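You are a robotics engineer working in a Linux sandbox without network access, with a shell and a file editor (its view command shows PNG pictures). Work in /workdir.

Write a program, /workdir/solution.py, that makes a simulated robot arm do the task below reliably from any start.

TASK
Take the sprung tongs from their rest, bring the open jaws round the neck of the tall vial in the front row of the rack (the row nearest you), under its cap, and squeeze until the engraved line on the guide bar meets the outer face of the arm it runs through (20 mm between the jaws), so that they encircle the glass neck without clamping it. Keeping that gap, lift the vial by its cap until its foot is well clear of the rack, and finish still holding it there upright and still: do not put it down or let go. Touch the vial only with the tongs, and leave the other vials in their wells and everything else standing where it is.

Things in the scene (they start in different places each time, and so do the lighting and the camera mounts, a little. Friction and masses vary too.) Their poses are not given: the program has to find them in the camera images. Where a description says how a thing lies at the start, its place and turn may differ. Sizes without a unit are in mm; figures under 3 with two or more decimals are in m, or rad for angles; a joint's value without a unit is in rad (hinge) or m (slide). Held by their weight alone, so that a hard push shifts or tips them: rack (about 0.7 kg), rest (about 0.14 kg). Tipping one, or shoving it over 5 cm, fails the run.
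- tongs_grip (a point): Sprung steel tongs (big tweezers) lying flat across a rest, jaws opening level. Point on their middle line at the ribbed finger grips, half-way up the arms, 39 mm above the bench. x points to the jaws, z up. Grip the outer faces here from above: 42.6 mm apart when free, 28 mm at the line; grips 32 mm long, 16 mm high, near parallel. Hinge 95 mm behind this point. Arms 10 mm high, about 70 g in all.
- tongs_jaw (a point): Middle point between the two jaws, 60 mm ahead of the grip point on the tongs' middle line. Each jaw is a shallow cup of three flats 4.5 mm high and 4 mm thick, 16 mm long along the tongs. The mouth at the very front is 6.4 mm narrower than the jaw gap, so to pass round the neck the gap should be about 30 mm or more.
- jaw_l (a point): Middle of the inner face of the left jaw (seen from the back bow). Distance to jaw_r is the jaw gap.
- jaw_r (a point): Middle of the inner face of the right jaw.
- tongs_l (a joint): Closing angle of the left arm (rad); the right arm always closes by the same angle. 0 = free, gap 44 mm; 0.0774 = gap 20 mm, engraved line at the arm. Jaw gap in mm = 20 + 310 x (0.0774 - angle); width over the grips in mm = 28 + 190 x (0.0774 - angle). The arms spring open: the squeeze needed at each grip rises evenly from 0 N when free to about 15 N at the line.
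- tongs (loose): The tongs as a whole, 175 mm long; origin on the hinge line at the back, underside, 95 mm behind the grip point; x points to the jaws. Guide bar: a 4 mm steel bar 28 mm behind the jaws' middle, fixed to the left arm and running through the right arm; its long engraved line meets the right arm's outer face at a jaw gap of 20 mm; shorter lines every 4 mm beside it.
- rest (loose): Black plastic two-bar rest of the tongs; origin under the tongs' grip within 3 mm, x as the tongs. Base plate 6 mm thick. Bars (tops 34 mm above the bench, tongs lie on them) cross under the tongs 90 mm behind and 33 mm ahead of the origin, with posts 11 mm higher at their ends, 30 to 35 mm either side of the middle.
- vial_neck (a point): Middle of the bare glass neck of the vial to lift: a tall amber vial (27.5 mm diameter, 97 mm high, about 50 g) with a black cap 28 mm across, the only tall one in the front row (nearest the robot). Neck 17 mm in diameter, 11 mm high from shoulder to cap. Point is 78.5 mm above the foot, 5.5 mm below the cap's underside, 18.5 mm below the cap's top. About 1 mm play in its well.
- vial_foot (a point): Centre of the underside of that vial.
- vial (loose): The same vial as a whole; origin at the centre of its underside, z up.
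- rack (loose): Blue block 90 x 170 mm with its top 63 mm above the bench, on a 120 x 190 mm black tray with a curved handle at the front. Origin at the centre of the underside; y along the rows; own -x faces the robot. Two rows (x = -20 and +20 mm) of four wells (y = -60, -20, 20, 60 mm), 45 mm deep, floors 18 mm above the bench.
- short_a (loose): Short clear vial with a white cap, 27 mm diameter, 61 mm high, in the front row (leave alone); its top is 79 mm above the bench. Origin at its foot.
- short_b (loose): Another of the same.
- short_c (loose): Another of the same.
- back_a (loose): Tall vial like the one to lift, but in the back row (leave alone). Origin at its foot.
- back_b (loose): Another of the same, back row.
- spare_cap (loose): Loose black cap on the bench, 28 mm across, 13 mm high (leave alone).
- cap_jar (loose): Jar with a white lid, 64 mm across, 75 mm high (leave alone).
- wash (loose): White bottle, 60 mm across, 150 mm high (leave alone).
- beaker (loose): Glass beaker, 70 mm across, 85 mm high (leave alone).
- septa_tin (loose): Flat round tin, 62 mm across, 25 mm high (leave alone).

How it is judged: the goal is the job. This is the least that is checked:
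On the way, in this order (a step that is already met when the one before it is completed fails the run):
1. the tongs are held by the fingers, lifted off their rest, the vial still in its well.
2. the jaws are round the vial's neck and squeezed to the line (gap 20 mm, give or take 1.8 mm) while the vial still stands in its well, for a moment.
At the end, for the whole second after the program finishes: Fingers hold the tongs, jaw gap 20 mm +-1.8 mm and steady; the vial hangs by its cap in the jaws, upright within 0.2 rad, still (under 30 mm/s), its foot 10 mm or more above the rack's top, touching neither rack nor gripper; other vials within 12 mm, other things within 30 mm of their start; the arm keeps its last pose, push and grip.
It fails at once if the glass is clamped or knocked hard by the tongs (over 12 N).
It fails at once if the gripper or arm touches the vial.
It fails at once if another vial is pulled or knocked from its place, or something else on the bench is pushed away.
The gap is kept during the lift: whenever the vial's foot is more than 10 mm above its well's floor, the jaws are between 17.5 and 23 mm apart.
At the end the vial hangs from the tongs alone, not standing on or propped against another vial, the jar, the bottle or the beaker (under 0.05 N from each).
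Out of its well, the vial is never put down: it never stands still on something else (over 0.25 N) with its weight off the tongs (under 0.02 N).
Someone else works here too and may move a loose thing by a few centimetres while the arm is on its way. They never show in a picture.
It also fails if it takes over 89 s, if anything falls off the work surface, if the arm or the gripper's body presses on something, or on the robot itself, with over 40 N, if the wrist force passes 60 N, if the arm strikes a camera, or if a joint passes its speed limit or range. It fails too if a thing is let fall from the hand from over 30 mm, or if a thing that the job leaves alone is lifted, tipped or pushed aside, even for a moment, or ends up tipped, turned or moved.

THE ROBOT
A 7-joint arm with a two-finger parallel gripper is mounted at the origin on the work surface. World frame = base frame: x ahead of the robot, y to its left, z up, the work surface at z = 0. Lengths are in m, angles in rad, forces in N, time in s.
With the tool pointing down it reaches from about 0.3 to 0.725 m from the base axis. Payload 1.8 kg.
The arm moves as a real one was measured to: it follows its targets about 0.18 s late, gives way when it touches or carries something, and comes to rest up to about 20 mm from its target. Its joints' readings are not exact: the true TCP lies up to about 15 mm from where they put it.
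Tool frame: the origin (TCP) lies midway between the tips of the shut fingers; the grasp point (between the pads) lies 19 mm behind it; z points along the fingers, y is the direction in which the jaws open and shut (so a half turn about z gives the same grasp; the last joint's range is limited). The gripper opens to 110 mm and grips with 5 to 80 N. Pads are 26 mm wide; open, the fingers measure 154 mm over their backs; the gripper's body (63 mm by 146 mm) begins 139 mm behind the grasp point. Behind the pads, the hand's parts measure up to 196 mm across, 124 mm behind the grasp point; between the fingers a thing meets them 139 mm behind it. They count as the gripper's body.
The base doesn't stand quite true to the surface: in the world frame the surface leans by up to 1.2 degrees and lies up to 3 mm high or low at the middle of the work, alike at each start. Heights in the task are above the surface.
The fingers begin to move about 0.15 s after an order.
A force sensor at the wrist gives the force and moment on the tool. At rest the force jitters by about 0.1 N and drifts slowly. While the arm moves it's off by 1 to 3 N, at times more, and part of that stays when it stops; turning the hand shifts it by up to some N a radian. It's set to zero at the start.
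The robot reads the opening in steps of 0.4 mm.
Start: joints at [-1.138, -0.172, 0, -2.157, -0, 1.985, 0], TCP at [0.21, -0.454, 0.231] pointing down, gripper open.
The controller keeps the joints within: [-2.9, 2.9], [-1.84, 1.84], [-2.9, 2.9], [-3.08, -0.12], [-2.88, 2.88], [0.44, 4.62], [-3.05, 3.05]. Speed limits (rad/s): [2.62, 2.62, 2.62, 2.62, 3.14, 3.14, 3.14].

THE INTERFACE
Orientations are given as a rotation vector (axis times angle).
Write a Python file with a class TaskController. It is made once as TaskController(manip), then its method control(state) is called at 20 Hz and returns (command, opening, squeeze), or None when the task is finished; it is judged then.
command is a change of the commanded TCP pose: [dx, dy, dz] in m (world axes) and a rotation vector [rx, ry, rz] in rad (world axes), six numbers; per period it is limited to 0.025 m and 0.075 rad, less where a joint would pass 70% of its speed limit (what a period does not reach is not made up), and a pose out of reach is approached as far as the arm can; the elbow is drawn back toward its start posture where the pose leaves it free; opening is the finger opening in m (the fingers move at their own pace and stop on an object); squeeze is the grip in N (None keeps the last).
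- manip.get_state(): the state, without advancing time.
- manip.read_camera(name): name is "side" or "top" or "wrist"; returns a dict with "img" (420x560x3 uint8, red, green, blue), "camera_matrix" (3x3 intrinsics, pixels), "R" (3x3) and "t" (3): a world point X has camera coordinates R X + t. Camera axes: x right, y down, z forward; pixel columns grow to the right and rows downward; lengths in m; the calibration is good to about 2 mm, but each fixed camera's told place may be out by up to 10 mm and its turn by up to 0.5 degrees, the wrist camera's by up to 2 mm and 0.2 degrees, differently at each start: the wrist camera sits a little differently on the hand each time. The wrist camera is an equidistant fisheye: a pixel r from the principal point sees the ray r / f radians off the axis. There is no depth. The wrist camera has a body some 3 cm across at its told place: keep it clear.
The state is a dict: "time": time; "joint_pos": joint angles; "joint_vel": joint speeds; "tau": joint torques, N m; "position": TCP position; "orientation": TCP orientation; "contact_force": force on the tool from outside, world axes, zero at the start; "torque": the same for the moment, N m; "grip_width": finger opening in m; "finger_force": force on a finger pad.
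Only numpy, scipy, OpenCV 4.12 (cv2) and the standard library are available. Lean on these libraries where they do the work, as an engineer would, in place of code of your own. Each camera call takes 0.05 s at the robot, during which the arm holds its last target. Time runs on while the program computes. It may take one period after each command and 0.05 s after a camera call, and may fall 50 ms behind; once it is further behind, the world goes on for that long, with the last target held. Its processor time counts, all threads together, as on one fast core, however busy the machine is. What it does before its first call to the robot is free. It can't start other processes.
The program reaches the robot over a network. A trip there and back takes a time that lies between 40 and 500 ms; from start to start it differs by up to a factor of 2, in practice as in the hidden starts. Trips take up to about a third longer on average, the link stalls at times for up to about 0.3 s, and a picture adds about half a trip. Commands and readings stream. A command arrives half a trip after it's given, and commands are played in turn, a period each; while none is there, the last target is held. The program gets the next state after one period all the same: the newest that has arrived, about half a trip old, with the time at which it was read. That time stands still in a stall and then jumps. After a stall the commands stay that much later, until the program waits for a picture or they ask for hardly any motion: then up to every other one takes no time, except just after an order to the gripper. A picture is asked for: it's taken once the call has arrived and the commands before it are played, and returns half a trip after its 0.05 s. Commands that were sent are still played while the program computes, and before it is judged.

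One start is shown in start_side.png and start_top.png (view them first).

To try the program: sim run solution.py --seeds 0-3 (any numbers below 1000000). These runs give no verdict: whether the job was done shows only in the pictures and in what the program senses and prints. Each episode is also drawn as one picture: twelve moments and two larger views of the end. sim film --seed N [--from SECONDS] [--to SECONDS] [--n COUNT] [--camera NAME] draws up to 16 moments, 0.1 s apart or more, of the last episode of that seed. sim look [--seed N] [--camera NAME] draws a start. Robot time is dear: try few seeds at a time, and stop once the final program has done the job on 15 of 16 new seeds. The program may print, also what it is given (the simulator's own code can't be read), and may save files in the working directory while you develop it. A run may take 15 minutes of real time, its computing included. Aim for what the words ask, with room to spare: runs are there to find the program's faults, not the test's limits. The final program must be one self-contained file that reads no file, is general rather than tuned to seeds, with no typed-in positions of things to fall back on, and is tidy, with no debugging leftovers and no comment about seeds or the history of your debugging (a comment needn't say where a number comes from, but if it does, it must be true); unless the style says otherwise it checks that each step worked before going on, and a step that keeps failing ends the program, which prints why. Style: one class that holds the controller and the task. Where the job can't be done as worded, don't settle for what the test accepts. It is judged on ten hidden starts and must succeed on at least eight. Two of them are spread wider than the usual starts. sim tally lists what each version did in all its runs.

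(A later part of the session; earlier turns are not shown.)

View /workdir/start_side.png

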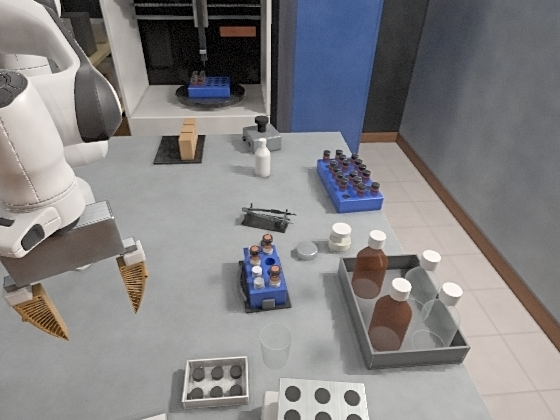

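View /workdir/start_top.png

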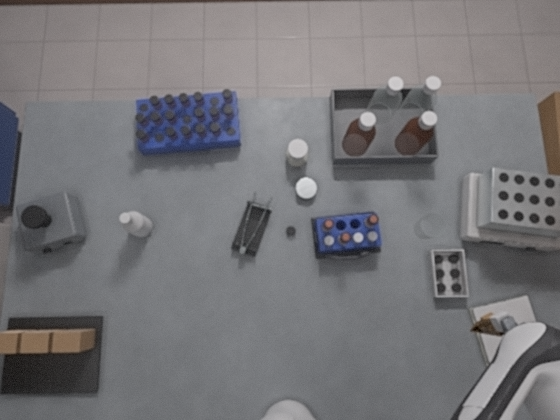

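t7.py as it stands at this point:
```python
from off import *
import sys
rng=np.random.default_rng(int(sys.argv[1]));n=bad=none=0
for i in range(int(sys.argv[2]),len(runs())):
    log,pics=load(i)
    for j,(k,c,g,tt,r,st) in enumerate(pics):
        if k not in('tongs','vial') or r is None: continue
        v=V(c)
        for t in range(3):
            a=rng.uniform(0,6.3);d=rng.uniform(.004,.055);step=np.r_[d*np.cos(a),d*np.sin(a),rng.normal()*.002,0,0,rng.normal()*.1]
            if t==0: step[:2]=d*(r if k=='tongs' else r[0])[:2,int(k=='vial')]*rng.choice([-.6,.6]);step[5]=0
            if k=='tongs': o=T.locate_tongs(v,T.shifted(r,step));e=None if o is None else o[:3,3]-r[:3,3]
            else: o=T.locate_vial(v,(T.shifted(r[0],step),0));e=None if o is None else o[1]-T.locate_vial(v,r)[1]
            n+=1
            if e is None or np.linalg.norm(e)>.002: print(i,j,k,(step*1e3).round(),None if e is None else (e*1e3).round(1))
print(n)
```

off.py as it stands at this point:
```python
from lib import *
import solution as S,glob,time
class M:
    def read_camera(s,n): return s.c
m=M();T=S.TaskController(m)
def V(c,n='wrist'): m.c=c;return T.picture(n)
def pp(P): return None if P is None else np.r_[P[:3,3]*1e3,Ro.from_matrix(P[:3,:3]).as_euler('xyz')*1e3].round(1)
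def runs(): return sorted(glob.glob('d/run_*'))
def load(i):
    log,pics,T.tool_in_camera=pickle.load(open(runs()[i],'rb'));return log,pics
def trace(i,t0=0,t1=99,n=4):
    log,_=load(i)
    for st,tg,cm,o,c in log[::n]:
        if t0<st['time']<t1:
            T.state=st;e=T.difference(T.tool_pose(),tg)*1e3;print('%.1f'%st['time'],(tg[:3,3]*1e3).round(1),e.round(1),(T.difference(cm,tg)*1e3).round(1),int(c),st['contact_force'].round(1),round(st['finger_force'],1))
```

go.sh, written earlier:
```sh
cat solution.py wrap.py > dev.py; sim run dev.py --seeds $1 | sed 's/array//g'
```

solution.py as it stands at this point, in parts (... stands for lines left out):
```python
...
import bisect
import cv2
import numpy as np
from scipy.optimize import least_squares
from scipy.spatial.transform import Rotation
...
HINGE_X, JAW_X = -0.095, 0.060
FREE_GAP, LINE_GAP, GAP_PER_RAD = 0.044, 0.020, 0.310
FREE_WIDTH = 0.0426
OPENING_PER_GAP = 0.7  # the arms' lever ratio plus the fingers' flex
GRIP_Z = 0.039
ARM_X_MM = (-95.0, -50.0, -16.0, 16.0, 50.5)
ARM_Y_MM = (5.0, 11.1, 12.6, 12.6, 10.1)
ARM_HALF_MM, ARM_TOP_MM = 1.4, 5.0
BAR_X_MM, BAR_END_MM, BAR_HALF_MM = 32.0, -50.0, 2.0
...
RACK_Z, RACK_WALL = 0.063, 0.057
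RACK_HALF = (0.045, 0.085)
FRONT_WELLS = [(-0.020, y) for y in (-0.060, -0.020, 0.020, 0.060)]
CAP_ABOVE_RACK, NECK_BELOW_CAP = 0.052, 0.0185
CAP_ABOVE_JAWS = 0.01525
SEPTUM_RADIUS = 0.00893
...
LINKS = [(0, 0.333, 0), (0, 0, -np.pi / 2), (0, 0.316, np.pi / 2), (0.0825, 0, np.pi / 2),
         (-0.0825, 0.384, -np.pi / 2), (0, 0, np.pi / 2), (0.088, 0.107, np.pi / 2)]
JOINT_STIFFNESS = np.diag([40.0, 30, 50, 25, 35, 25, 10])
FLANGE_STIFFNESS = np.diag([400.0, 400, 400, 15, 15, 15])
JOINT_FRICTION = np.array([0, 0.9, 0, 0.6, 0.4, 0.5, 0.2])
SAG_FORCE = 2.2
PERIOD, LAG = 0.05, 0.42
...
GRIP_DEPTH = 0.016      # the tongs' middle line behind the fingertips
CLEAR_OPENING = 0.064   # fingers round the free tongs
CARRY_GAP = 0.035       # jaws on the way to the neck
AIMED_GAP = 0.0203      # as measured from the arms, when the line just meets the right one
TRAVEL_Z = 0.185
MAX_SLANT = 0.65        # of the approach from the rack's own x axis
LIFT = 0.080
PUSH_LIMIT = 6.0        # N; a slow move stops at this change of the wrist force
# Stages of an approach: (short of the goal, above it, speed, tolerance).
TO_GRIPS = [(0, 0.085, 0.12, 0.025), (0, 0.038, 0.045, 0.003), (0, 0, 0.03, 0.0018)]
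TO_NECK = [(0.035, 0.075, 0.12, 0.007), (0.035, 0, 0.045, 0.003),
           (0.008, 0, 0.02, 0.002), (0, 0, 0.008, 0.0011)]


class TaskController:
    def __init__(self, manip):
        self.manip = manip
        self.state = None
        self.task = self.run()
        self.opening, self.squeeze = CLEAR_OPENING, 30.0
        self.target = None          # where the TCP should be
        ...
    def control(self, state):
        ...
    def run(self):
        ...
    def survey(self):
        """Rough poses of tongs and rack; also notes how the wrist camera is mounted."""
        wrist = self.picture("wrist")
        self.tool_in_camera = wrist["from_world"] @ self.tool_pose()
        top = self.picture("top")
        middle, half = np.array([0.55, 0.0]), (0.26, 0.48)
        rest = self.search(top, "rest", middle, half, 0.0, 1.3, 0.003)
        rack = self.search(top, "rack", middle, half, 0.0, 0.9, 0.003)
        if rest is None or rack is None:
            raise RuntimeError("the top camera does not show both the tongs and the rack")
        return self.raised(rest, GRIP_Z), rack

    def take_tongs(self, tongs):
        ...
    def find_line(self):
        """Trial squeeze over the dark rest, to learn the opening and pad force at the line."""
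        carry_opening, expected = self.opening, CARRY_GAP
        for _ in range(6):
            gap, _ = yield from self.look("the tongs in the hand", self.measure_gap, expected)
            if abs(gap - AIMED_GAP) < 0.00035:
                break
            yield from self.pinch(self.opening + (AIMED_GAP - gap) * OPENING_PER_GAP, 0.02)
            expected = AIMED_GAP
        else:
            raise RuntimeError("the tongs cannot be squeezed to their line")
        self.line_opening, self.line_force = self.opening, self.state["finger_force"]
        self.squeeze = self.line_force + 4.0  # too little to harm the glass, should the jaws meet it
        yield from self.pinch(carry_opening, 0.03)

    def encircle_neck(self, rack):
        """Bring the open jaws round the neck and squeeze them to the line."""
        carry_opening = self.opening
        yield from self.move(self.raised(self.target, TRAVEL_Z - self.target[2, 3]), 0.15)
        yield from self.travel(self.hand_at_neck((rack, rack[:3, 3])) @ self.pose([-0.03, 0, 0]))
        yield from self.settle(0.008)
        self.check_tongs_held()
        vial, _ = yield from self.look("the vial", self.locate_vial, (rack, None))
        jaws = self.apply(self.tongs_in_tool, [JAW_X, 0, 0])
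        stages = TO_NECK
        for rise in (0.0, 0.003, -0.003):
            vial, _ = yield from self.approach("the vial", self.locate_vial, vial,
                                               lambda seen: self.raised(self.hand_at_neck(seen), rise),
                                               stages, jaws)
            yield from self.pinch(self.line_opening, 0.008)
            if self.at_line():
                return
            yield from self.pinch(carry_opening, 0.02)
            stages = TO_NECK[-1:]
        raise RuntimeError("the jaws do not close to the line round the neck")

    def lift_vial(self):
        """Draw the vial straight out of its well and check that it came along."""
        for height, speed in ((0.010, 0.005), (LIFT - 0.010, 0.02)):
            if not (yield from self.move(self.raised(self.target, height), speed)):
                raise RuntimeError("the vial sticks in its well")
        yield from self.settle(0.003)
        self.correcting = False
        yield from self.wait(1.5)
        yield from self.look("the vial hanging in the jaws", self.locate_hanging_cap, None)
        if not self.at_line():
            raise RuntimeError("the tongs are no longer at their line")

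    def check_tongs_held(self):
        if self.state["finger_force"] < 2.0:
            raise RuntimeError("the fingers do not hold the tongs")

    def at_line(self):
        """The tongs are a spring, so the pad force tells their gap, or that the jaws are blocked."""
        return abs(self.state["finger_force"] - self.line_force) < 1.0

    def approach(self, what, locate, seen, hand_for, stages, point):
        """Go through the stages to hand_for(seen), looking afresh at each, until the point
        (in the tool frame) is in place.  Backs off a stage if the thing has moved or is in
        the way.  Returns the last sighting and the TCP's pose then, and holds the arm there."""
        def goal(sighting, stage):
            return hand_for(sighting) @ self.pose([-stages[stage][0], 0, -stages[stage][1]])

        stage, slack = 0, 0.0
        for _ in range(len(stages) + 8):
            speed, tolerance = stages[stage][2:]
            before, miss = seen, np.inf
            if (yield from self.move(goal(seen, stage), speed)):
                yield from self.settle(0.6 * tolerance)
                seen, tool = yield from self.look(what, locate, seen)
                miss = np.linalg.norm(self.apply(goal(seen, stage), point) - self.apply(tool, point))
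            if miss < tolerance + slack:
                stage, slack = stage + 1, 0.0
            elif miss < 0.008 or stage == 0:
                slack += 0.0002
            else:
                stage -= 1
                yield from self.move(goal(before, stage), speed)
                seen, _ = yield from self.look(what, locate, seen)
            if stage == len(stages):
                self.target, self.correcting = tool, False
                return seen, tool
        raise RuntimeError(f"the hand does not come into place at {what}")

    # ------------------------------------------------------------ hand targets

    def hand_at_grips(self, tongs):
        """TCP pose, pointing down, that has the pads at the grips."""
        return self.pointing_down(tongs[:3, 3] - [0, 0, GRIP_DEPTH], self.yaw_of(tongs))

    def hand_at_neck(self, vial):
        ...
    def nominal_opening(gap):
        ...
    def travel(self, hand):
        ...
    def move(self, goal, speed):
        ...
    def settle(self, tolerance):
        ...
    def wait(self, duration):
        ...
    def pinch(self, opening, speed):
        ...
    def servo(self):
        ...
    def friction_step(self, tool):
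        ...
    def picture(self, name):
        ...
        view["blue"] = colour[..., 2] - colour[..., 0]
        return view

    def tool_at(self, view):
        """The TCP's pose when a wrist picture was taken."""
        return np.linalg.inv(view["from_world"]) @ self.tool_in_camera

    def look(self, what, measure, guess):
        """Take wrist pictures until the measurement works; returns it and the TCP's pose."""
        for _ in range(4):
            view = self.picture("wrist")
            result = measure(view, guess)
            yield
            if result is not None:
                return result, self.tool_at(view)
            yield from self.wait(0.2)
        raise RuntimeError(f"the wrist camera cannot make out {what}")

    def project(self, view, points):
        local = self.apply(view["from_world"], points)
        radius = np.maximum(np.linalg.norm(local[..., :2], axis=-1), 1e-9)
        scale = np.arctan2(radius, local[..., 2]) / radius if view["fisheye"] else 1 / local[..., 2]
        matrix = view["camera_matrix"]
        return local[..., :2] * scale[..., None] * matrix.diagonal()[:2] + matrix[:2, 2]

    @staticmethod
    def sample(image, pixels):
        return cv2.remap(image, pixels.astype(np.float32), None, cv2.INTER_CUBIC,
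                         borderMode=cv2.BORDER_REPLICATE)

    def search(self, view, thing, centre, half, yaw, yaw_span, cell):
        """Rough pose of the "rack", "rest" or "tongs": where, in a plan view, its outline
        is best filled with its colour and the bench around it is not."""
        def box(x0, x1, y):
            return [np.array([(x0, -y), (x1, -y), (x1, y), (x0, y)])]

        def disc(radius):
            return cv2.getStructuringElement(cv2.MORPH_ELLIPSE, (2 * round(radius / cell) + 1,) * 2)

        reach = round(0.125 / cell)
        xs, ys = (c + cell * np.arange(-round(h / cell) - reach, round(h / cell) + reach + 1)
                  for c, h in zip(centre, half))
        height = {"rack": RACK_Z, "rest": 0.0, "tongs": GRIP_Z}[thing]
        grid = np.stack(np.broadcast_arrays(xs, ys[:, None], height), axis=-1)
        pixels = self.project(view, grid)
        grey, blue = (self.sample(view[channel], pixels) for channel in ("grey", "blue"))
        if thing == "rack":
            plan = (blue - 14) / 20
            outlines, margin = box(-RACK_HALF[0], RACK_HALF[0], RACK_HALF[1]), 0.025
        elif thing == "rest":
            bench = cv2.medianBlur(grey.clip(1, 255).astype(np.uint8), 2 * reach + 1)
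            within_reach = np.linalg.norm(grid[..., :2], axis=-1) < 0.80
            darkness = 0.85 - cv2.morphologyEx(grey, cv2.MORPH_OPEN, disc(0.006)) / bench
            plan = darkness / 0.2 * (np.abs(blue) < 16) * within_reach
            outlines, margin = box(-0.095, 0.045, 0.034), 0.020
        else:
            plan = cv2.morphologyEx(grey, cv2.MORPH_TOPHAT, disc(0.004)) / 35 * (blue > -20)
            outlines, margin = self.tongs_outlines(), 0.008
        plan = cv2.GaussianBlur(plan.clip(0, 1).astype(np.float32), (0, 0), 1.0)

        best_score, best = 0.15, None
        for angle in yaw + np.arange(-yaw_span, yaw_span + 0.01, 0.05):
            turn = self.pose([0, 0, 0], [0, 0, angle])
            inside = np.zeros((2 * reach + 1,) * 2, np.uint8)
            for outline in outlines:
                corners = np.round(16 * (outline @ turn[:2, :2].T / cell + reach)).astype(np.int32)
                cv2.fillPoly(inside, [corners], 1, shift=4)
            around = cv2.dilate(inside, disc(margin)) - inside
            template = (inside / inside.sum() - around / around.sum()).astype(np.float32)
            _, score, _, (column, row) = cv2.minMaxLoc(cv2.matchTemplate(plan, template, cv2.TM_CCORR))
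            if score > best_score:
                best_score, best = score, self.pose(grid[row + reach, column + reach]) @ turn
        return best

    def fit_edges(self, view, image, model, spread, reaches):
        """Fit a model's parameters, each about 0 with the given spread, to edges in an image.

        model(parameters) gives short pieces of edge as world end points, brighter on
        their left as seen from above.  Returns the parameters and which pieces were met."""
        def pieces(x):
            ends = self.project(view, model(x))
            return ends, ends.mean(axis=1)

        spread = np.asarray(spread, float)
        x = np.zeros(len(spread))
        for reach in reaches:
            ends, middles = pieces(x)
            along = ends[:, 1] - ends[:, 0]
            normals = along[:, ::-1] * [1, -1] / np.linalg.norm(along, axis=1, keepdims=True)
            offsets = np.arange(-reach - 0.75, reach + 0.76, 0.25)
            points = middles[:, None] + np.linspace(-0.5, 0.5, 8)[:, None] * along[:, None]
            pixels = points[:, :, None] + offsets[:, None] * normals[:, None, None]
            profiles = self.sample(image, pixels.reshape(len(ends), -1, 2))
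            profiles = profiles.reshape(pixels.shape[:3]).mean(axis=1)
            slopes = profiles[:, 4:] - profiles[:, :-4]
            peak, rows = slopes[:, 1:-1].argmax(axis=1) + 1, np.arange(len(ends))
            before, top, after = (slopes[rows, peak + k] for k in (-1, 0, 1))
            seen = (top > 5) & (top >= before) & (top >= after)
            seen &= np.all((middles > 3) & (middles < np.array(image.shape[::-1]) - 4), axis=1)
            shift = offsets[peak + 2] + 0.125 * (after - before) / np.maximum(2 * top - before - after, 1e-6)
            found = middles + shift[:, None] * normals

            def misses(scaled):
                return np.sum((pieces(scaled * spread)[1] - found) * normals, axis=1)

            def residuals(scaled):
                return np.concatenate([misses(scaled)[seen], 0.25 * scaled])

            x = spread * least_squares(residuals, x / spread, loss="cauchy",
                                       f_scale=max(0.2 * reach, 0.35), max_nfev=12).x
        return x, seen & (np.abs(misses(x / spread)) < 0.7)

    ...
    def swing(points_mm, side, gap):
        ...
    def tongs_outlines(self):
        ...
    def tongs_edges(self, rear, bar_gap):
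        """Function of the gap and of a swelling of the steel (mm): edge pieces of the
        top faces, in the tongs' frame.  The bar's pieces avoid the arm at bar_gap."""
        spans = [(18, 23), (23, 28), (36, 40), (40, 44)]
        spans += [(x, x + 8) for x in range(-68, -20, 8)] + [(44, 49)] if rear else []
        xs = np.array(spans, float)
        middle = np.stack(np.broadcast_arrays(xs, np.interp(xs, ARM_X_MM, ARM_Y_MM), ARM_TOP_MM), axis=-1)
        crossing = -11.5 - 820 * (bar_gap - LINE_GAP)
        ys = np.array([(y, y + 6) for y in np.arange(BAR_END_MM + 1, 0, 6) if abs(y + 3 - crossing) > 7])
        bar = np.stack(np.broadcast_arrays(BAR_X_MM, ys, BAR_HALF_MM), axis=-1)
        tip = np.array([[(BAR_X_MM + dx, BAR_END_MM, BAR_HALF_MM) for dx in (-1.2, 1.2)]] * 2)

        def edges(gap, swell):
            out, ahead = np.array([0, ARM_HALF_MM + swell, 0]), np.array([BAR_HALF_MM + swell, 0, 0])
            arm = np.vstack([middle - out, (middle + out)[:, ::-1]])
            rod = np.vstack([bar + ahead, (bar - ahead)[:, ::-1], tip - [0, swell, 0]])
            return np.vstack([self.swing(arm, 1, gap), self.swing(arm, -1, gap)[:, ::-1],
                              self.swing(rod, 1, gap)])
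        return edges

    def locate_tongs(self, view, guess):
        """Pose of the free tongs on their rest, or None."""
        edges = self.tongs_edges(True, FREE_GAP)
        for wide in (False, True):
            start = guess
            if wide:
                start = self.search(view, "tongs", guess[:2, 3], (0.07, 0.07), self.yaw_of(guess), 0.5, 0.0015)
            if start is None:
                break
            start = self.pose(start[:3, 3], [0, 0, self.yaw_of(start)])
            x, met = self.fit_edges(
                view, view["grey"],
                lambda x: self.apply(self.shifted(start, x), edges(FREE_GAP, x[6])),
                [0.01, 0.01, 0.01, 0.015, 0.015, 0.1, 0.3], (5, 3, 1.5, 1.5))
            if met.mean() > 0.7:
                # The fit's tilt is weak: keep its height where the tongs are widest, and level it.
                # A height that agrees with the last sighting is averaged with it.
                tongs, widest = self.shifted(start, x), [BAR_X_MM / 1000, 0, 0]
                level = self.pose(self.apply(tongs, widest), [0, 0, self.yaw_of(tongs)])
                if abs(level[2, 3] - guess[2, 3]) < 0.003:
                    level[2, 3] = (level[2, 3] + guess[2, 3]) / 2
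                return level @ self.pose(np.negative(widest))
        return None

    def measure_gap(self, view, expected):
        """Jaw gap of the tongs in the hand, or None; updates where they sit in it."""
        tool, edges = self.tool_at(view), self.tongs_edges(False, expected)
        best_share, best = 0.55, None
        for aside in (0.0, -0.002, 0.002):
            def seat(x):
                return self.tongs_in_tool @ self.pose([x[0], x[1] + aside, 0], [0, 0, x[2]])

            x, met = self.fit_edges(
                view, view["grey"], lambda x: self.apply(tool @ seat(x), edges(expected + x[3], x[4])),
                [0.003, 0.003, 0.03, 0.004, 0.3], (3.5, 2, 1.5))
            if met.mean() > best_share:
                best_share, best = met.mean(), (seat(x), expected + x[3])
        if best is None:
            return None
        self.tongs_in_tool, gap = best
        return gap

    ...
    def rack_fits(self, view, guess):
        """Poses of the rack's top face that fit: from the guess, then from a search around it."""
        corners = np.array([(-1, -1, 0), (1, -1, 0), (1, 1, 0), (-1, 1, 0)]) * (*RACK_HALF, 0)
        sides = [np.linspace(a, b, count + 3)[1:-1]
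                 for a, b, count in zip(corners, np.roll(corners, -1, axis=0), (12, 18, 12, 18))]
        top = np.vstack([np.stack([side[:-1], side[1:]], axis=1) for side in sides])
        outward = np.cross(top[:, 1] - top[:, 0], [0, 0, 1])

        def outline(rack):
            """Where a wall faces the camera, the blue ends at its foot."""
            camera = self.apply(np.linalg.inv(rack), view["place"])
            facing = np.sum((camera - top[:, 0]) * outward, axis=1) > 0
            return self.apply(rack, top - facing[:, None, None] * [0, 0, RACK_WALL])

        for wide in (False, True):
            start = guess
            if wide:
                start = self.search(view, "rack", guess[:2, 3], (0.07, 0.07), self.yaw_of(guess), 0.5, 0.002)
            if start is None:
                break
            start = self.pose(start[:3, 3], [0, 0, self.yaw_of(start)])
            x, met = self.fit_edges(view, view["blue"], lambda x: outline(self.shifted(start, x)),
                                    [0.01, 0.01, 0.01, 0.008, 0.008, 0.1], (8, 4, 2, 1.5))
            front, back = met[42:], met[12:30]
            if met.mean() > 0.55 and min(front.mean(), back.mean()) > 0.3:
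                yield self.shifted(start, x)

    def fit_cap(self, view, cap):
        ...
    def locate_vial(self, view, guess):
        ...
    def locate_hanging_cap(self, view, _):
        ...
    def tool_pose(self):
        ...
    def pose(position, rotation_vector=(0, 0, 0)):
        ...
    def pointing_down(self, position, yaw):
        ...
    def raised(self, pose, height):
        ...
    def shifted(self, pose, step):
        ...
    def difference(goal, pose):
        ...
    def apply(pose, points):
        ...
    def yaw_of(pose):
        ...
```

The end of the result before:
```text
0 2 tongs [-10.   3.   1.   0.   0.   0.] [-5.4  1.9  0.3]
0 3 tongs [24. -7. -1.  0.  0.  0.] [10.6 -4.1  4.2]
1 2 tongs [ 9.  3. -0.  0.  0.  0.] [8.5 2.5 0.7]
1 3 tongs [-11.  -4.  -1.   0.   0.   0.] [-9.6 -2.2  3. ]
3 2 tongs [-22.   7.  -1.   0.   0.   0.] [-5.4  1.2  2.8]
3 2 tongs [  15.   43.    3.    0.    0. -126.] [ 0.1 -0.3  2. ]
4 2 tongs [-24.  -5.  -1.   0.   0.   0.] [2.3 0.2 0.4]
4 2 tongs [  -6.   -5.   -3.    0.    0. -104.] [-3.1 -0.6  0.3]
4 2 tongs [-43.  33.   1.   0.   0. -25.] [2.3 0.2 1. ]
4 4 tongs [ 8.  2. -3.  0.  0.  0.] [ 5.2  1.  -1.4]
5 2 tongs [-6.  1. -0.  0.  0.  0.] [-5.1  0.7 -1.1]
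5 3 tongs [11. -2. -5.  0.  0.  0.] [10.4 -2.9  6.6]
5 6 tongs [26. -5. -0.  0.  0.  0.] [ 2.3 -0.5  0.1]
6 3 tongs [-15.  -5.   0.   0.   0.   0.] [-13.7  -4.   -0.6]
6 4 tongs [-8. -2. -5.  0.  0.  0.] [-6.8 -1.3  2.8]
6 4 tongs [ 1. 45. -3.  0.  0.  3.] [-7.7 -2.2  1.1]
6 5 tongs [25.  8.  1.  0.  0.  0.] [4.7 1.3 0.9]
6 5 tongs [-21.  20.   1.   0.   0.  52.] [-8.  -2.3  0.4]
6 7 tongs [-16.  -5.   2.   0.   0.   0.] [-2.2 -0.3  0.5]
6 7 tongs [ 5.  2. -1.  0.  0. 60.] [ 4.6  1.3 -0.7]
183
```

```bash
cd /workdir; python3 - <<'E'
s=open('solution.py').read()
def rep(a,b):
    global s
    assert a in s,a;s=s.replace(a,b)
def between(a,b,new):
    global s
    i=s.index(a);j=s.index(b,i);s=s[:i]+new+s[j:]
rep("def search(self, view, thing, centre, half, yaw, yaw_span, cell):","def search(self, view, thing, around, half, yaw_span, cell):")
rep('''is best filled with its colour and the bench around it is not."""''','''is best filled with its colour and the bench around it is not.  The plan lies at the
        height of the pose `around`, and reaches `half` from it in x and y."""''')
rep("for c, h in zip(centre, half))","for c, h in zip(around[:2, 3], half))")
rep('''        height = {"rack": RACK_Z, "rest": 0.0, "tongs": GRIP_Z}[thing]
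''','')
rep("ys[:, None], height)","ys[:, None], around[2, 3])")
rep("for angle in yaw + np.arange","for angle in self.yaw_of(around) + np.arange")
between('        middle, half = ','        if rest is None','''        workspace, half = self.pose([0.55, 0, 0]), (0.26, 0.48)
        rest = self.search(top, "rest", workspace, half, 1.3, 0.003)
        rack = self.search(top, "rack", self.raised(workspace, RACK_Z), half, 0.9, 0.003)
''')
between('    def fit_edges','        def pieces','''    def starts(self, view, thing, guess, cell):
        """Level poses to start a fit from: the guess, then, for when the thing has
        been moved, the result of a search around it and places just beside that."""
        yield self.pose(guess[:3, 3], [0, 0, self.yaw_of(guess)])
        found = self.search(view, thing, guess, (0.075, 0.075), 0.5, cell)
        if found is not None:
            for ahead in (0.0, -0.005, 0.005, -0.010, 0.010):
                yield found @ self.pose([ahead, 0, 0])

    def fit_edges(self, view, image, model, spread, reaches):
        """Fit a model's parameters, each about 0 with the given spread, to edges in an image.

        model(parameters) gives short pieces of edge as world end points, brighter on their
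        left as seen from above.  One round is made for each reach, in pixels.  Returns the
        parameters and which pieces were met."""
''')
between('        for wide in (False, True):\n            start = guess\n            if wide:\n                start = self.search(view, "tongs"','            x, met','''        on_bar = np.abs(np.diff(edges(FREE_GAP, 0)[..., 0])[:, 0]) < 0.001
        for start in self.starts(view, "tongs", guess, 0.0015):
''')
rep("if met.mean() > 0.7:\n                # The fit","if met.mean() > 0.65 and met[on_bar].mean() > 0.6:\n                # The fit")
between('        for wide in (False, True):\n            start = guess\n            if wide:\n                start = self.search(view, "rack"','            x, met','''        for start in self.starts(view, "rack", guess, 0.002):
''')
rep("that fit: from the guess, then from a search around it.","that fit the picture.")
open('solution.py','w').write(s)
E
python3 t7.py 0 0;python3 t7.py 1 0
```

```text
3 2 tongs [  15.   43.    3.    0.    0. -126.] [ 0.1 -0.3  2.1]
4 2 tongs [-24.  -5.  -1.   0.   0.   0.] [2.3 0.2 0.4]
4 2 tongs [  -6.   -5.   -3.    0.    0. -104.] [2.3 0.2 1.4]
4 2 tongs [-43.  33.   1.   0.   0. -25.] [2.3 0.2 1. ]
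183
4 2 tongs [-8. -2. -0.  0.  0.  0.] [2.3 0.2 0.7]
4 2 tongs [   1.   29.    1.    0.    0. -110.] [2.3 0.2 1. ]
4 2 tongs [-14.  -4.  -1.   0.   0.  20.] [2.3 0.2 0.2]
183
```

```bash
cd /workdir; cat > summ.py <<'E'
from off import *
import sys
for i in range(int(sys.argv[1]),len(runs())):
    log,pics=load(i);K=lambda k:[p for p in pics if p[0]==k];ok=lambda k:[p for p in K(k) if p[4] is not None]
    s='%d t=%.0f looks %s fails %d'%(i,log[-1][0]['time'],[len(K(k)) for k in('tongs','gap','vial')],sum(p[4] is None for p in pics[2:]))
    try:
        a=np.array([K('tongs')[0][2][:2,3]]+[p[4][:2,3] for p in ok('tongs')]);d=np.linalg.norm(np.diff(a,axis=0),axis=1)*1e3;s+=' jumpT %.0f/%.0f'%(d[0],d[1:].max())
        a=np.array([K('vial')[0][2][0][:2,3]]+[p[4][0][:2,3] for p in ok('vial')]);d=np.linalg.norm(np.diff(a,axis=0),axis=1)*1e3;s+=' jumpR %.0f/%.0f'%(d[0],d[1:].max())
        g=ok('gap')[-1];s+=' gap %.2f F %.1f/%.1f'%(g[4]*1e3,g[5]['finger_force'],log[-1][0]['finger_force'])
        p=ok('vial')[-1];v=V(p[1]);top=T.tool_at(v)@p[3]@T.pose([.06,0,.0185]);c=T.fit_cap(v,top);m=T.apply(np.linalg.inv(top),c[0])
        h=ok('hang')[-1];v=V(h[1]);top=T.tool_at(v)@h[3]@T.pose([.06,0,.01525]);c2=T.fit_cap(v,top);m2=T.apply(np.linalg.inv(top),c2[0])
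        s+=' miss xy %s z %.1f hang %s r %.2f'%((m[:2]*1e3).round(1),(c[1]/c2[1]-1)*186,(m2[:2]*1e3).round(1),c2[1]*1e3)
        L=[l for l in log if l[0]['time']>p[5]['time']];P=np.array([l[0]['position'] for l in L]);F=np.array([l[0]['contact_force'] for l in L])
        s+=' liftdev %.1f rise %.0f dF %.1f'%(np.linalg.norm(P[:,:2]-P[0,:2],axis=1).max()*1e3,(P[-1,2]-P[0,2])*1e3,np.linalg.norm(F-F[:10].mean(0),axis=1).max())
    except Exception as e: s+=' !!'+repr(e)
    print(s)
E
bash go.sh 100-107 > b1.txt; grep -E "^seed.*ran|peaks|Done|Stopp|Trace|None|fail" b1.txt | cut -c1-170; python3 summ.py 3
```

```text
seed 100: ran (49.85 s, 0.23 s of it while the program computed)
  peaks (forces smoothed over 0.04 s; joint_speed as a share of its limit): {'wrist_N': 1.44, 'joint_speed': 0.13}
    Done at 48.4 s: the vial hangs in the jaws.
seed 101: ran (56.5 s, 0.17 s of it while the program computed)
  peaks (forces smoothed over 0.04 s; joint_speed as a share of its limit): {'wrist_N': 1.51, 'joint_speed': 0.25}
    Done at 55.0 s: the vial hangs in the jaws.
seed 102: ran (32.92 s, 0.94 s of it while the program computed)
  peaks (forces smoothed over 0.04 s; joint_speed as a share of its limit): {'wrist_N': 1.39, 'joint_speed': 0.15}
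    28.6 vial None
    29.3 vial None
    30.0 vial None
    30.7 vial None
    Stopped at 31.5 s: the wrist camera cannot make out the vial
seed 103: ran (11.19 s, 1.02 s of it while the program computed)
  peaks (forces smoothed over 0.04 s; joint_speed as a share of its limit): {'wrist_N': 0.77, 'joint_speed': 0.2}
    6.2 tongs None
    7.1 tongs None
    7.9 tongs None
    8.8 tongs None
    Stopped at 9.7 s: the wrist camera cannot make out the tongs
seed 104: ran (54.88 s, 0.24 s of it while the program computed)
  peaks (forces smoothed over 0.04 s; joint_speed as a share of its limit): {'wrist_N': 1.47, 'joint_speed': 0.18}
    Done at 53.4 s: the vial hangs in the jaws.
seed 105: ran (56.43 s, 0.26 s of it while the program computed)
  peaks (forces smoothed over 0.04 s; joint_speed as a share of its limit): {'wrist_N': 1.41, 'joint_speed': 0.14}
    Done at 54.9 s: the vial hangs in the jaws.
seed 106: ran (55.23 s, 0.21 s of it while the program computed)
  peaks (forces smoothed over 0.04 s; joint_speed as a share of its limit): {'wrist_N': 1.45, 'joint_speed': 0.19}
    Done at 53.8 s: the vial hangs in the jaws.
seed 107: ran (53.96 s, 0.14 s of it while the program computed)
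  peaks (forces smoothed over 0.04 s; joint_speed as a share of its limit): {'wrist_N': 1.44, 'joint_speed': 0.15}
    Done at 52.5 s: the vial hangs in the jaws.
3 t=51 looks [3, 3, 6] fails 0 jumpT 12/1 jumpR 5/3 gap 19.99 F 15.8/15.7 miss xy [-0.1 -0.3] z -0.9 hang [1.3 0.5] r 8.95 liftdev 0.3 rise 80 dF 1.4
4 t=54 looks [4, 3, 6] fails 0 jumpT 12/2 jumpR 13/3 gap 19.91 F 15.8/15.8 miss xy [-0.5  0.4] z 0.0 hang [ 2.  -0.1] r 8.95 liftdev 0.3 rise 80 dF 1.2
5 t=55 looks [5, 3, 6] fails 0 jumpT 23/2 jumpR 31/3 gap 19.75 F 16.1/16.1 miss xy [-0.5  0.2] z -0.4 hang [1.3 0.8] r 8.94 liftdev 1.3 rise 80 dF 1.1
6 t=58 looks [6, 3, 7] fails 0 jumpT 22/2 jumpR 17/5 gap 19.93 F 15.9/15.9 miss xy [-0.2  0.1] z 0.6 hang [2.1 0.6] r 8.88 liftdev 0.6 rise 80 dF 1.1
7 t=10 looks [4, 0, 0] fails 4 !!IndexError('index 0 is out of bounds for axis 0 with size 0')
8 t=31 looks [6, 3, 4] fails 4 jumpT 21/2 !!IndexError('index 0 is out of bounds for axis 0 with size 0')
9 t=55 looks [5, 2, 6] fails 0 jumpT 12/1 jumpR 12/4 gap 20.65 F 15.5/15.4 miss xy [-0.2  0.2] z -0.6 hang [ 1.5 -0.2] r 8.98 liftdev 0.5 rise 80 dF 1.6
10 t=48 looks [4, 2, 6] fails 0 jumpT 10/2 jumpR 22/4 gap 20.43 F 15.7/15.7 miss xy [-0. -0.] z 0.4 hang [1.3 0.4] r 8.91 liftdev 0.6 rise 80 dF 1.2
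11 t=53 looks [5, 3, 6] fails 0 jumpT 21/2 jumpR 29/5 gap 20.36 F 15.8/15.8 miss xy [0.1 0.2] z -0.1 hang [1.5 0.3] r 8.93 liftdev 0.7 rise 80 dF 1.2
12 t=55 looks [5, 3, 6] fails 0 jumpT 26/1 jumpR 17/4 gap 20.24 F 15.6/15.6 miss xy [-0.1  0.1] z -0.4 hang [2.8 0.6] r 8.90 liftdev 0.5 rise 81 dF 1.2
13 t=54 looks [3, 3, 6] fails 0 jumpT 15/1 jumpR 16/3 gap 20.24 F 15.5/15.5 miss xy [0.  0.1] z -0.4 hang [ 2.3 -0. ] r 8.92 liftdev 0.6 rise 80 dF 1.1
14 t=52 looks [3, 3, 6] fails 0 jumpT 5/1 jumpR 26/3 gap 20.29 F 15.4/15.4 miss xy [-0.6 -0.1] z -0.1 hang [1.8 1.1] r 8.96 liftdev 0.5 rise 80 dF 1.3
```

```bash
cd /workdir; cat > t8.py <<'E'
from off import *
import sys
ims=[];fe=T.fit_edges
def f(view,image,model,sp,re):
    x,met=fe(view,image,model,sp,re);print('  ',met.mean().round(2),''.join('01'[int(k)] for k in met),x.round(3));global last;last=last or (T.project(view,model(x)),met);return x,met
T.fit_edges=f
for i in map(int,sys.argv[1:]):
    log,pics=load(i);k,c,g,tt,r,st=pics[-1];v=V(c);T.tongs_in_tool=tt;last=None;print(i,k,pp(g[0] if k=='vial' else g))
    {'tongs':T.locate_tongs,'vial':T.locate_vial,'gap':T.measure_gap,'hang':T.locate_hanging_cap}[k](v,g)
    im=cv2.resize(c['img'][:360,100:440,::-1],None,fx=2.8,fy=2.8,interpolation=2)
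    if last:
      for e,m_ in zip(*last): e=((e.mean(0)-[100,0]+.5)*2.8).astype(int);cv2.circle(im,e,1,(0,255,0) if m_ else (0,0,255),-1)
    ims.append(im)
cv2.imwrite('pics/m.png',np.hstack(ims))
E
python3 t8.py 7 8
```

View /workdir/pics/m.png

```text
7 tongs [478. 264.  39.   0.   0. -50.]
   0.28 001100111010111000111100000000010000000000001000000000000011 [-0.004 -0.001 -0.015 -0.003 -0.    -0.046 -2.285]
   0.83 111111111111111111111111111111111111111111110111111000000000 [ 0.002  0.     0.01  -0.002 -0.001  0.019 -0.204]
   0.85 111111111111111111111111111111111111111111110000000111111100 [ 0.006 -0.     0.009 -0.003 -0.008  0.019 -0.227]
   0.83 111111111111111111111111111111111111111111110111111000000000 [-0.003  0.     0.01  -0.002 -0.001  0.019 -0.204]
   0.85 111111111111111111111111111111111111111111110000000111111100 [ 0.011 -0.     0.009 -0.003 -0.008  0.019 -0.226]
   0.75 111111111101111111111111111111111111111111100000000000111000 [-0.003  0.     0.014 -0.001  0.09   0.021 -0.322]
8 vial [ 511.  177.   63.    0.    0. -100.]
   0.9 111111111111101111111111111110000011111111111111111111111111 [ 0.005 -0.007  0.009 -0.012 -0.029 -0.008]
   0.9 111111111101111111111111111110000011111111111111111111111111 [-0.001  0.001  0.009 -0.033 -0.013 -0.009]
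   0.9 111111111111111111111111111110000011111111111111111111011111 [ 0.004  0.001  0.009 -0.026 -0.018 -0.009]
   0.9 111111111111101111111111111110000011111111111111111111111111 [-0.006  0.002  0.009 -0.023 -0.027 -0.007]
   0.92 111111111111111111111111111110000011111111111111111111111111 [ 0.009  0.     0.009 -0.022 -0.034 -0.007]
   0.92 111111111111111111111111111110000011111111111111111111111111 [-0.011  0.002  0.009 -0.028 -0.03  -0.007]
```

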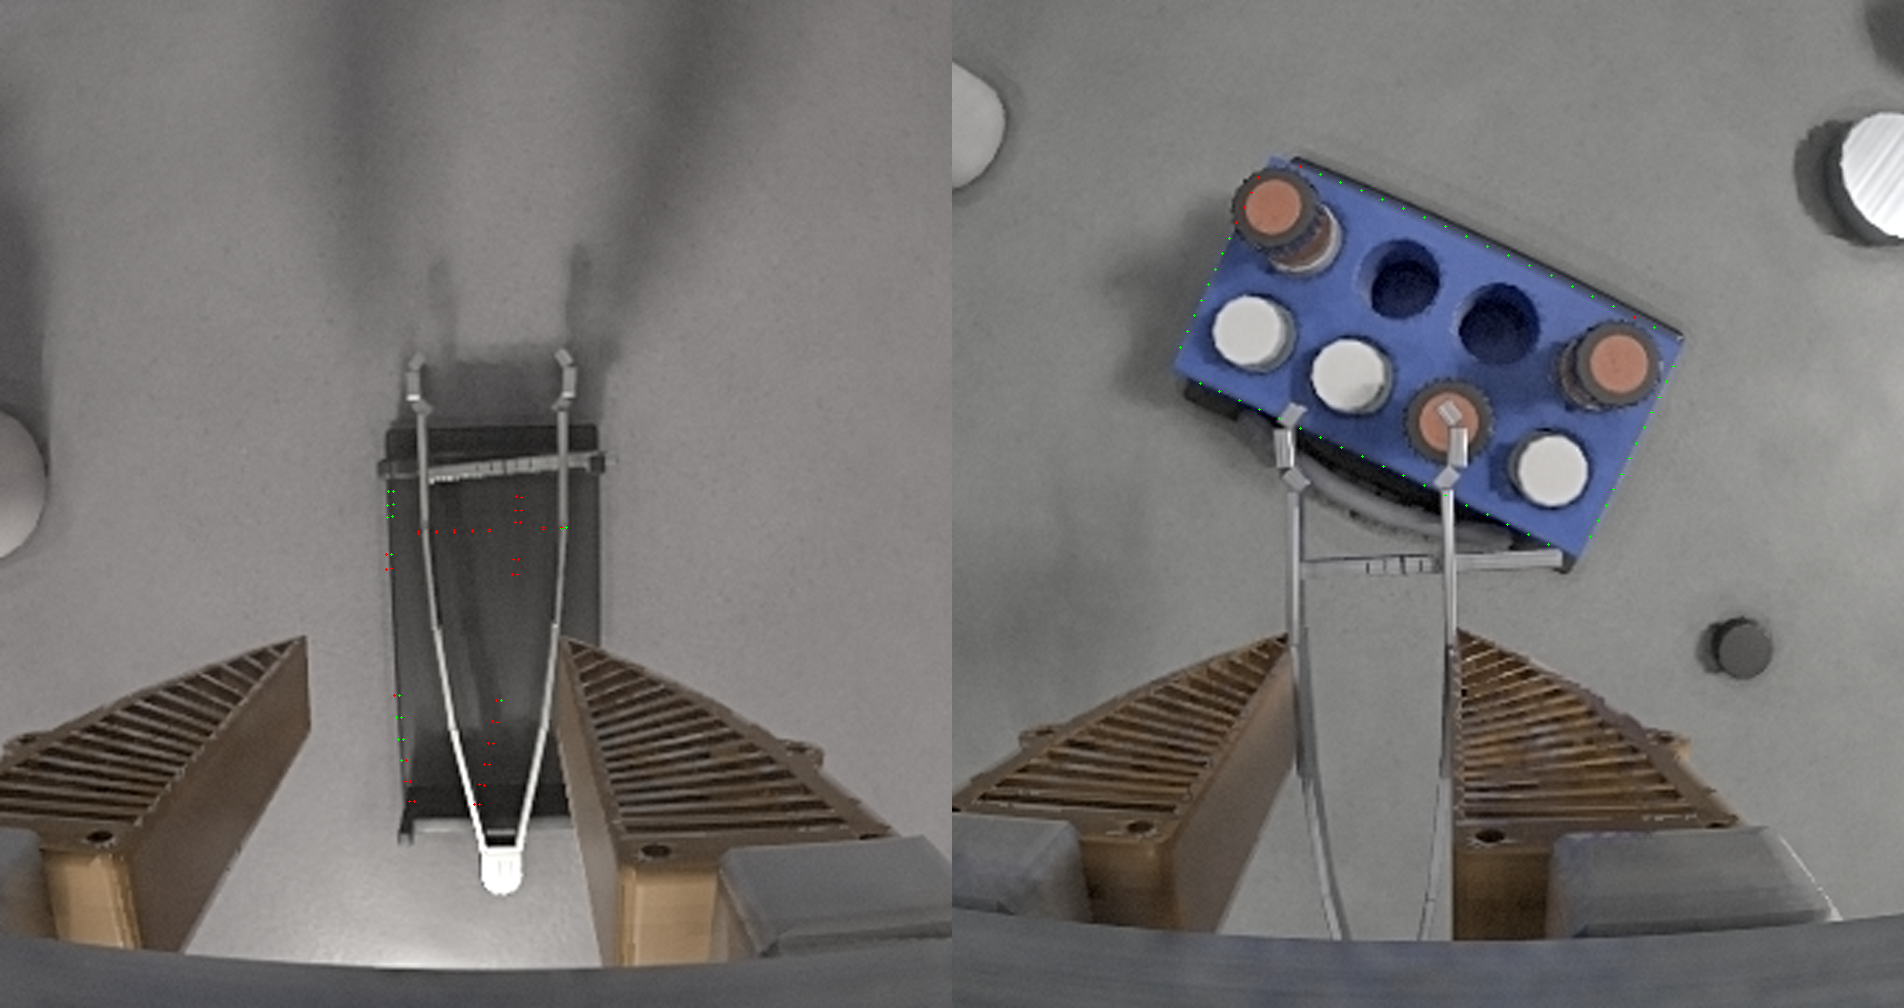

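```bash
cd /workdir; python3 - <<'E'
s=open('solution.py').read()
def rep(a,b):
    global s
    assert a in s,a;s=s.replace(a,b)
def between(a,b,new):
    global s
    i=s.index(a);j=s.index(b,i);s=s[:i]+new+s[j:]
rep('''(0, 0, 0.008, 0.0011)]
''','''(0, 0, 0.008, 0.0011)]
# Other viewpoints to try, in the tool's frame, when glare or the jaws hide a thing.
SIDESTEPS = [(-0.020, 0, -0.012), (-0.008, 0.016, -0.030), (-0.008, -0.016, -0.030), (0.015, 0, -0.040)]
''')
between('    def look(self','    def project','''    def look(self, measure, guess):
        """A measurement from the wrist camera, None if two pictures fail, and the TCP's pose."""
        for _ in range(2):
            view = self.picture("wrist")
            result = measure(view, guess)
            yield
            if result is not None:
                break
        return result, self.tool_at(view)

    def look_around(self, what, measure, guess):
        """As look, but tries other viewpoints before it gives up; needs room to move."""
        place, sidesteps = self.target, list(SIDESTEPS)
        while True:
            result, tool = yield from self.look(measure, guess)
            if result is not None:
                return result, tool
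            if not sidesteps:
                raise RuntimeError(f"the wrist camera cannot make out {what}")
            yield from self.move(place @ self.pose(sidesteps.pop(0)), 0.06)
            yield from self.settle(0.005)

''')
between('    def approach(self','    # ------------------------------------------------------------ hand targets','''    def approach(self, what, locate, seen, hand_for, stages, point, stage=0):
        """Go through the stages to hand_for(seen), looking afresh at each, until the point
        (in the tool frame) is in place.  Backs off a stage if the thing has moved, is hidden
        or is in the way.  Returns the last sighting and the TCP's pose, and holds the arm there."""
        def goal(sighting):
            return hand_for(sighting) @ self.pose([-stages[stage][0], 0, -stages[stage][1]])

        slack = 0.0
        for _ in range(len(stages) + 9):
            speed, tolerance = stages[stage][2:]
            sighting, miss = None, np.inf
            if (yield from self.move(goal(seen), speed)):
                yield from self.settle(0.6 * tolerance)
                sighting, tool = yield from (self.look(locate, seen) if stage
                                             else self.look_around(what, locate, seen))
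            if sighting is not None:
                miss = np.linalg.norm(self.apply(goal(sighting), point) - self.apply(tool, point))
            if stage and miss > 0.008:
                stage -= 1  # the old sighting leads back the way the hand came
            elif miss > tolerance + slack:
                seen, slack = sighting, slack + 0.0002
            else:
                seen, slack, stage = sighting, 0.0, stage + 1
            if stage == len(stages):
                self.target, self.correcting = tool, False
                return seen, tool
        raise RuntimeError(f"the hand does not come into place at {what}")

''')
rep('self.look("the tongs in the hand", self.measure_gap','self.look_around("the tongs in the hand", self.measure_gap')
rep('self.look("the vial", self.locate_vial','self.look_around("the vial", self.locate_vial')
rep("self.pose([-0.03, 0, 0]))","self.pose([-0.065, 0, 0]))")
rep("        stages = TO_NECK\n","        stage = 0\n");rep("stages, jaws)","TO_NECK, jaws, stage)");rep("stages = TO_NECK[-1:]","stage = len(TO_NECK) - 1")
rep('''        yield from self.look("the vial hanging in the jaws", self.locate_hanging_cap, None)
''','''        cap, _ = yield from self.look(self.locate_hanging_cap, None)
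        if cap is None:
            raise RuntimeError("the vial's cap is not seen on the jaws")
''')
rep("def edges(gap, swell):","def edges(gap, swell, bar_swell):")
rep("np.array([BAR_HALF_MM + swell, 0, 0])","np.array([BAR_HALF_MM + bar_swell, 0, 0])")
rep("of a swelling of the steel (mm): edge pieces of the\n        top faces,","of how much wider arms and bar look (mm): edge pieces of\n        the top faces,")
rep("edges(FREE_GAP, 0)","edges(FREE_GAP, 0, 0)");rep("edges(FREE_GAP, x[6])","edges(FREE_GAP, *x[6:])");rep("0.1, 0.3], (5, 3","0.1, 0.3, 0.4], (5, 3")
rep("edges(expected + x[3], x[4])","edges(expected + x[3], *x[4:])");rep("0.004, 0.3], (3.5","0.004, 0.3, 0.4], (3.5")
rep("met[on_bar].mean() > 0.6","met[on_bar].mean() > 0.5")
open('solution.py','w').write(s)
E
python3 t8.py 7; sed -i 's/if k not in(.tongs.,.vial.) or r is None/if k not in("tongs",) or r is None/' t7.py; python3 t7.py 3 0; bash go.sh 102,103,108-113 > b2.txt; grep -E "^seed.*ran|peaks|Done|Stopp|Trace|None|fail" b2.txt | cut -c1-170; python3 summ.py 15
```

```text
7 tongs [478. 264.  39.   0.   0. -50.]
   0.28 001100111010011000111100000000010000010000001000000000000011 [-0.006 -0.001 -0.015 -0.001  0.001 -0.044 -2.32   0.031]
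   0.95 111111111111111111111111111111111111111111110111111111111100 [ 0.002  0.     0.009 -0.002 -0.004  0.019 -0.259  0.292]
4 2 tongs [3. 1. 2. 0. 0. 0.] [2.3 0.3 1.4]
4 2 tongs [  9. -13.   2.   0.   0. -48.] [2.3 0.3 1.4]
4 2 tongs [ -4.  40.   2.   0.   0. 104.] [2.3 0.3 1.6]
6 4 tongs [ 6. -2. -1.  0.  0. 93.] [ 6.1  1.7 -0.3]
8 4 tongs [31.  3.  1.  0.  0.  0.] [ 3.9 -0.1  0.8]
8 7 tongs [ 6.  3.  3.  0.  0. 23.] [5.2 0.3 2.3]
12 6 tongs [4. 1. 1. 0. 0. 0.] [4.8 0.2 2. ]
13 4 tongs [ 7.  1. -1.  0.  0.  0.] [ 5.2  0.7 -0.2]
177
seed 102: ran (53.75 s, 0.19 s of it while the program computed)
  peaks (forces smoothed over 0.04 s; joint_speed as a share of its limit): {'wrist_N': 1.41, 'joint_speed': 0.18}
    Done at 52.3 s: the vial hangs in the jaws.
seed 103: ran (55.66 s, 0.23 s of it while the program computed)
  peaks (forces smoothed over 0.04 s; joint_speed as a share of its limit): {'wrist_N': 1.42, 'joint_speed': 0.2}
    Done at 54.1 s: the vial hangs in the jaws.
seed 108: ran (51.06 s, 0.14 s of it while the program computed)
  peaks (forces smoothed over 0.04 s; joint_speed as a share of its limit): {'wrist_N': 1.41, 'joint_speed': 0.14}
    Done at 49.6 s: the vial hangs in the jaws.
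seed 109: ran (59.21 s, 0.24 s of it while the program computed)
  peaks (forces smoothed over 0.04 s; joint_speed as a share of its limit): {'wrist_N': 1.44, 'joint_speed': 0.23}
    Done at 57.7 s: the vial hangs in the jaws.
seed 110: ran (58.01 s, 0.23 s of it while the program computed)
  peaks (forces smoothed over 0.04 s; joint_speed as a share of its limit): {'wrist_N': 1.54, 'joint_speed': 0.31}
    Done at 56.5 s: the vial hangs in the jaws.
seed 111: ran (42.66 s, 3.73 s of it while the program computed)
  peaks (forces smoothed over 0.04 s; joint_speed as a share of its limit): {'wrist_N': 0.93, 'joint_speed': 0.15}
    11.7 tongs None
    12.3 tongs None
    14.8 tongs None
    24.8 tongs None
    25.4 tongs None
    27.4 tongs None
    28.1 tongs None
    30.6 tongs None
    31.2 tongs None
    37.3 tongs None
    38.0 tongs None
    39.9 tongs None
    Stopped at 41.1 s: the hand does not come into place at the tongs
seed 112: ran (66.83 s, 0.8 s of it while the program computed)
  peaks (forces smoothed over 0.04 s; joint_speed as a share of its limit): {'wrist_N': 1.42, 'joint_speed': 0.14}
    41.4 vial None
    41.9 vial None
    46.6 vial None
    Done at 65.4 s: the vial hangs in the jaws.
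seed 113: ran (50.67 s, 0.2 s of it while the program computed)
  peaks (forces smoothed over 0.04 s; joint_speed as a share of its limit): {'wrist_N': 1.41, 'joint_speed': 0.19}
    Done at 49.2 s: the vial hangs in the jaws.
15 t=50 looks [3, 2, 6] fails 0 jumpT 7/1 jumpR 14/3 gap 20.49 F 15.6/15.5 miss xy [-0.4  0.2] z 0.4 hang [1.9 1.3] r 8.93 liftdev 0.8 rise 80 dF 1.0
16 t=54 looks [4, 3, 5] fails 0 jumpT 25/2 jumpR 35/3 gap 20.29 F 15.5/15.4 miss xy [-0.5 -0. ] z -0.4 hang [2.3 0.2] r 8.95 liftdev 0.8 rise 80 dF 1.2
17 t=52 looks [5, 3, 6] fails 0 jumpT 22/2 jumpR 8/4 gap 20.35 F 15.6/15.5 miss xy [0.2 0.3] z -0.3 hang [1.4 0.6] r 8.92 liftdev 0.5 rise 80 dF 1.4
18 t=58 looks [4, 3, 6] fails 0 jumpT 15/2 jumpR 18/4 gap 20.25 F 15.5/15.5 miss xy [0.  0.2] z 0.1 hang [1.4 0.3] r 8.90 liftdev 0.6 rise 80 dF 1.4
19 t=41 looks [22, 0, 0] fails 12 jumpT 1/7 !!IndexError('list index out of range')
20 t=57 looks [4, 2, 6] fails 0 jumpT 40/2 jumpR 29/4 gap 20.64 F 15.4/15.4 miss xy [-1.   0.3] z -1.5 hang [1.2 0.4] r 8.97 liftdev 0.6 rise 80 dF 1.3
21 t=49 looks [3, 3, 6] fails 0 jumpT 16/1 jumpR 14/4 gap 20.31 F 15.1/15.1 miss xy [-0.1  0. ] z 0.7 hang [1.6 1.3] r 8.92 liftdev 0.6 rise 80 dF 1.3
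22 t=65 looks [5, 3, 12] fails 3 jumpT 26/2 jumpR 17/3 gap 20.24 F 15.5/15.5 miss xy [-0.1 -0.5] z -1.3 hang [1.2 0.7] r 8.98 liftdev 1.8 rise 80 dF 0.9
```

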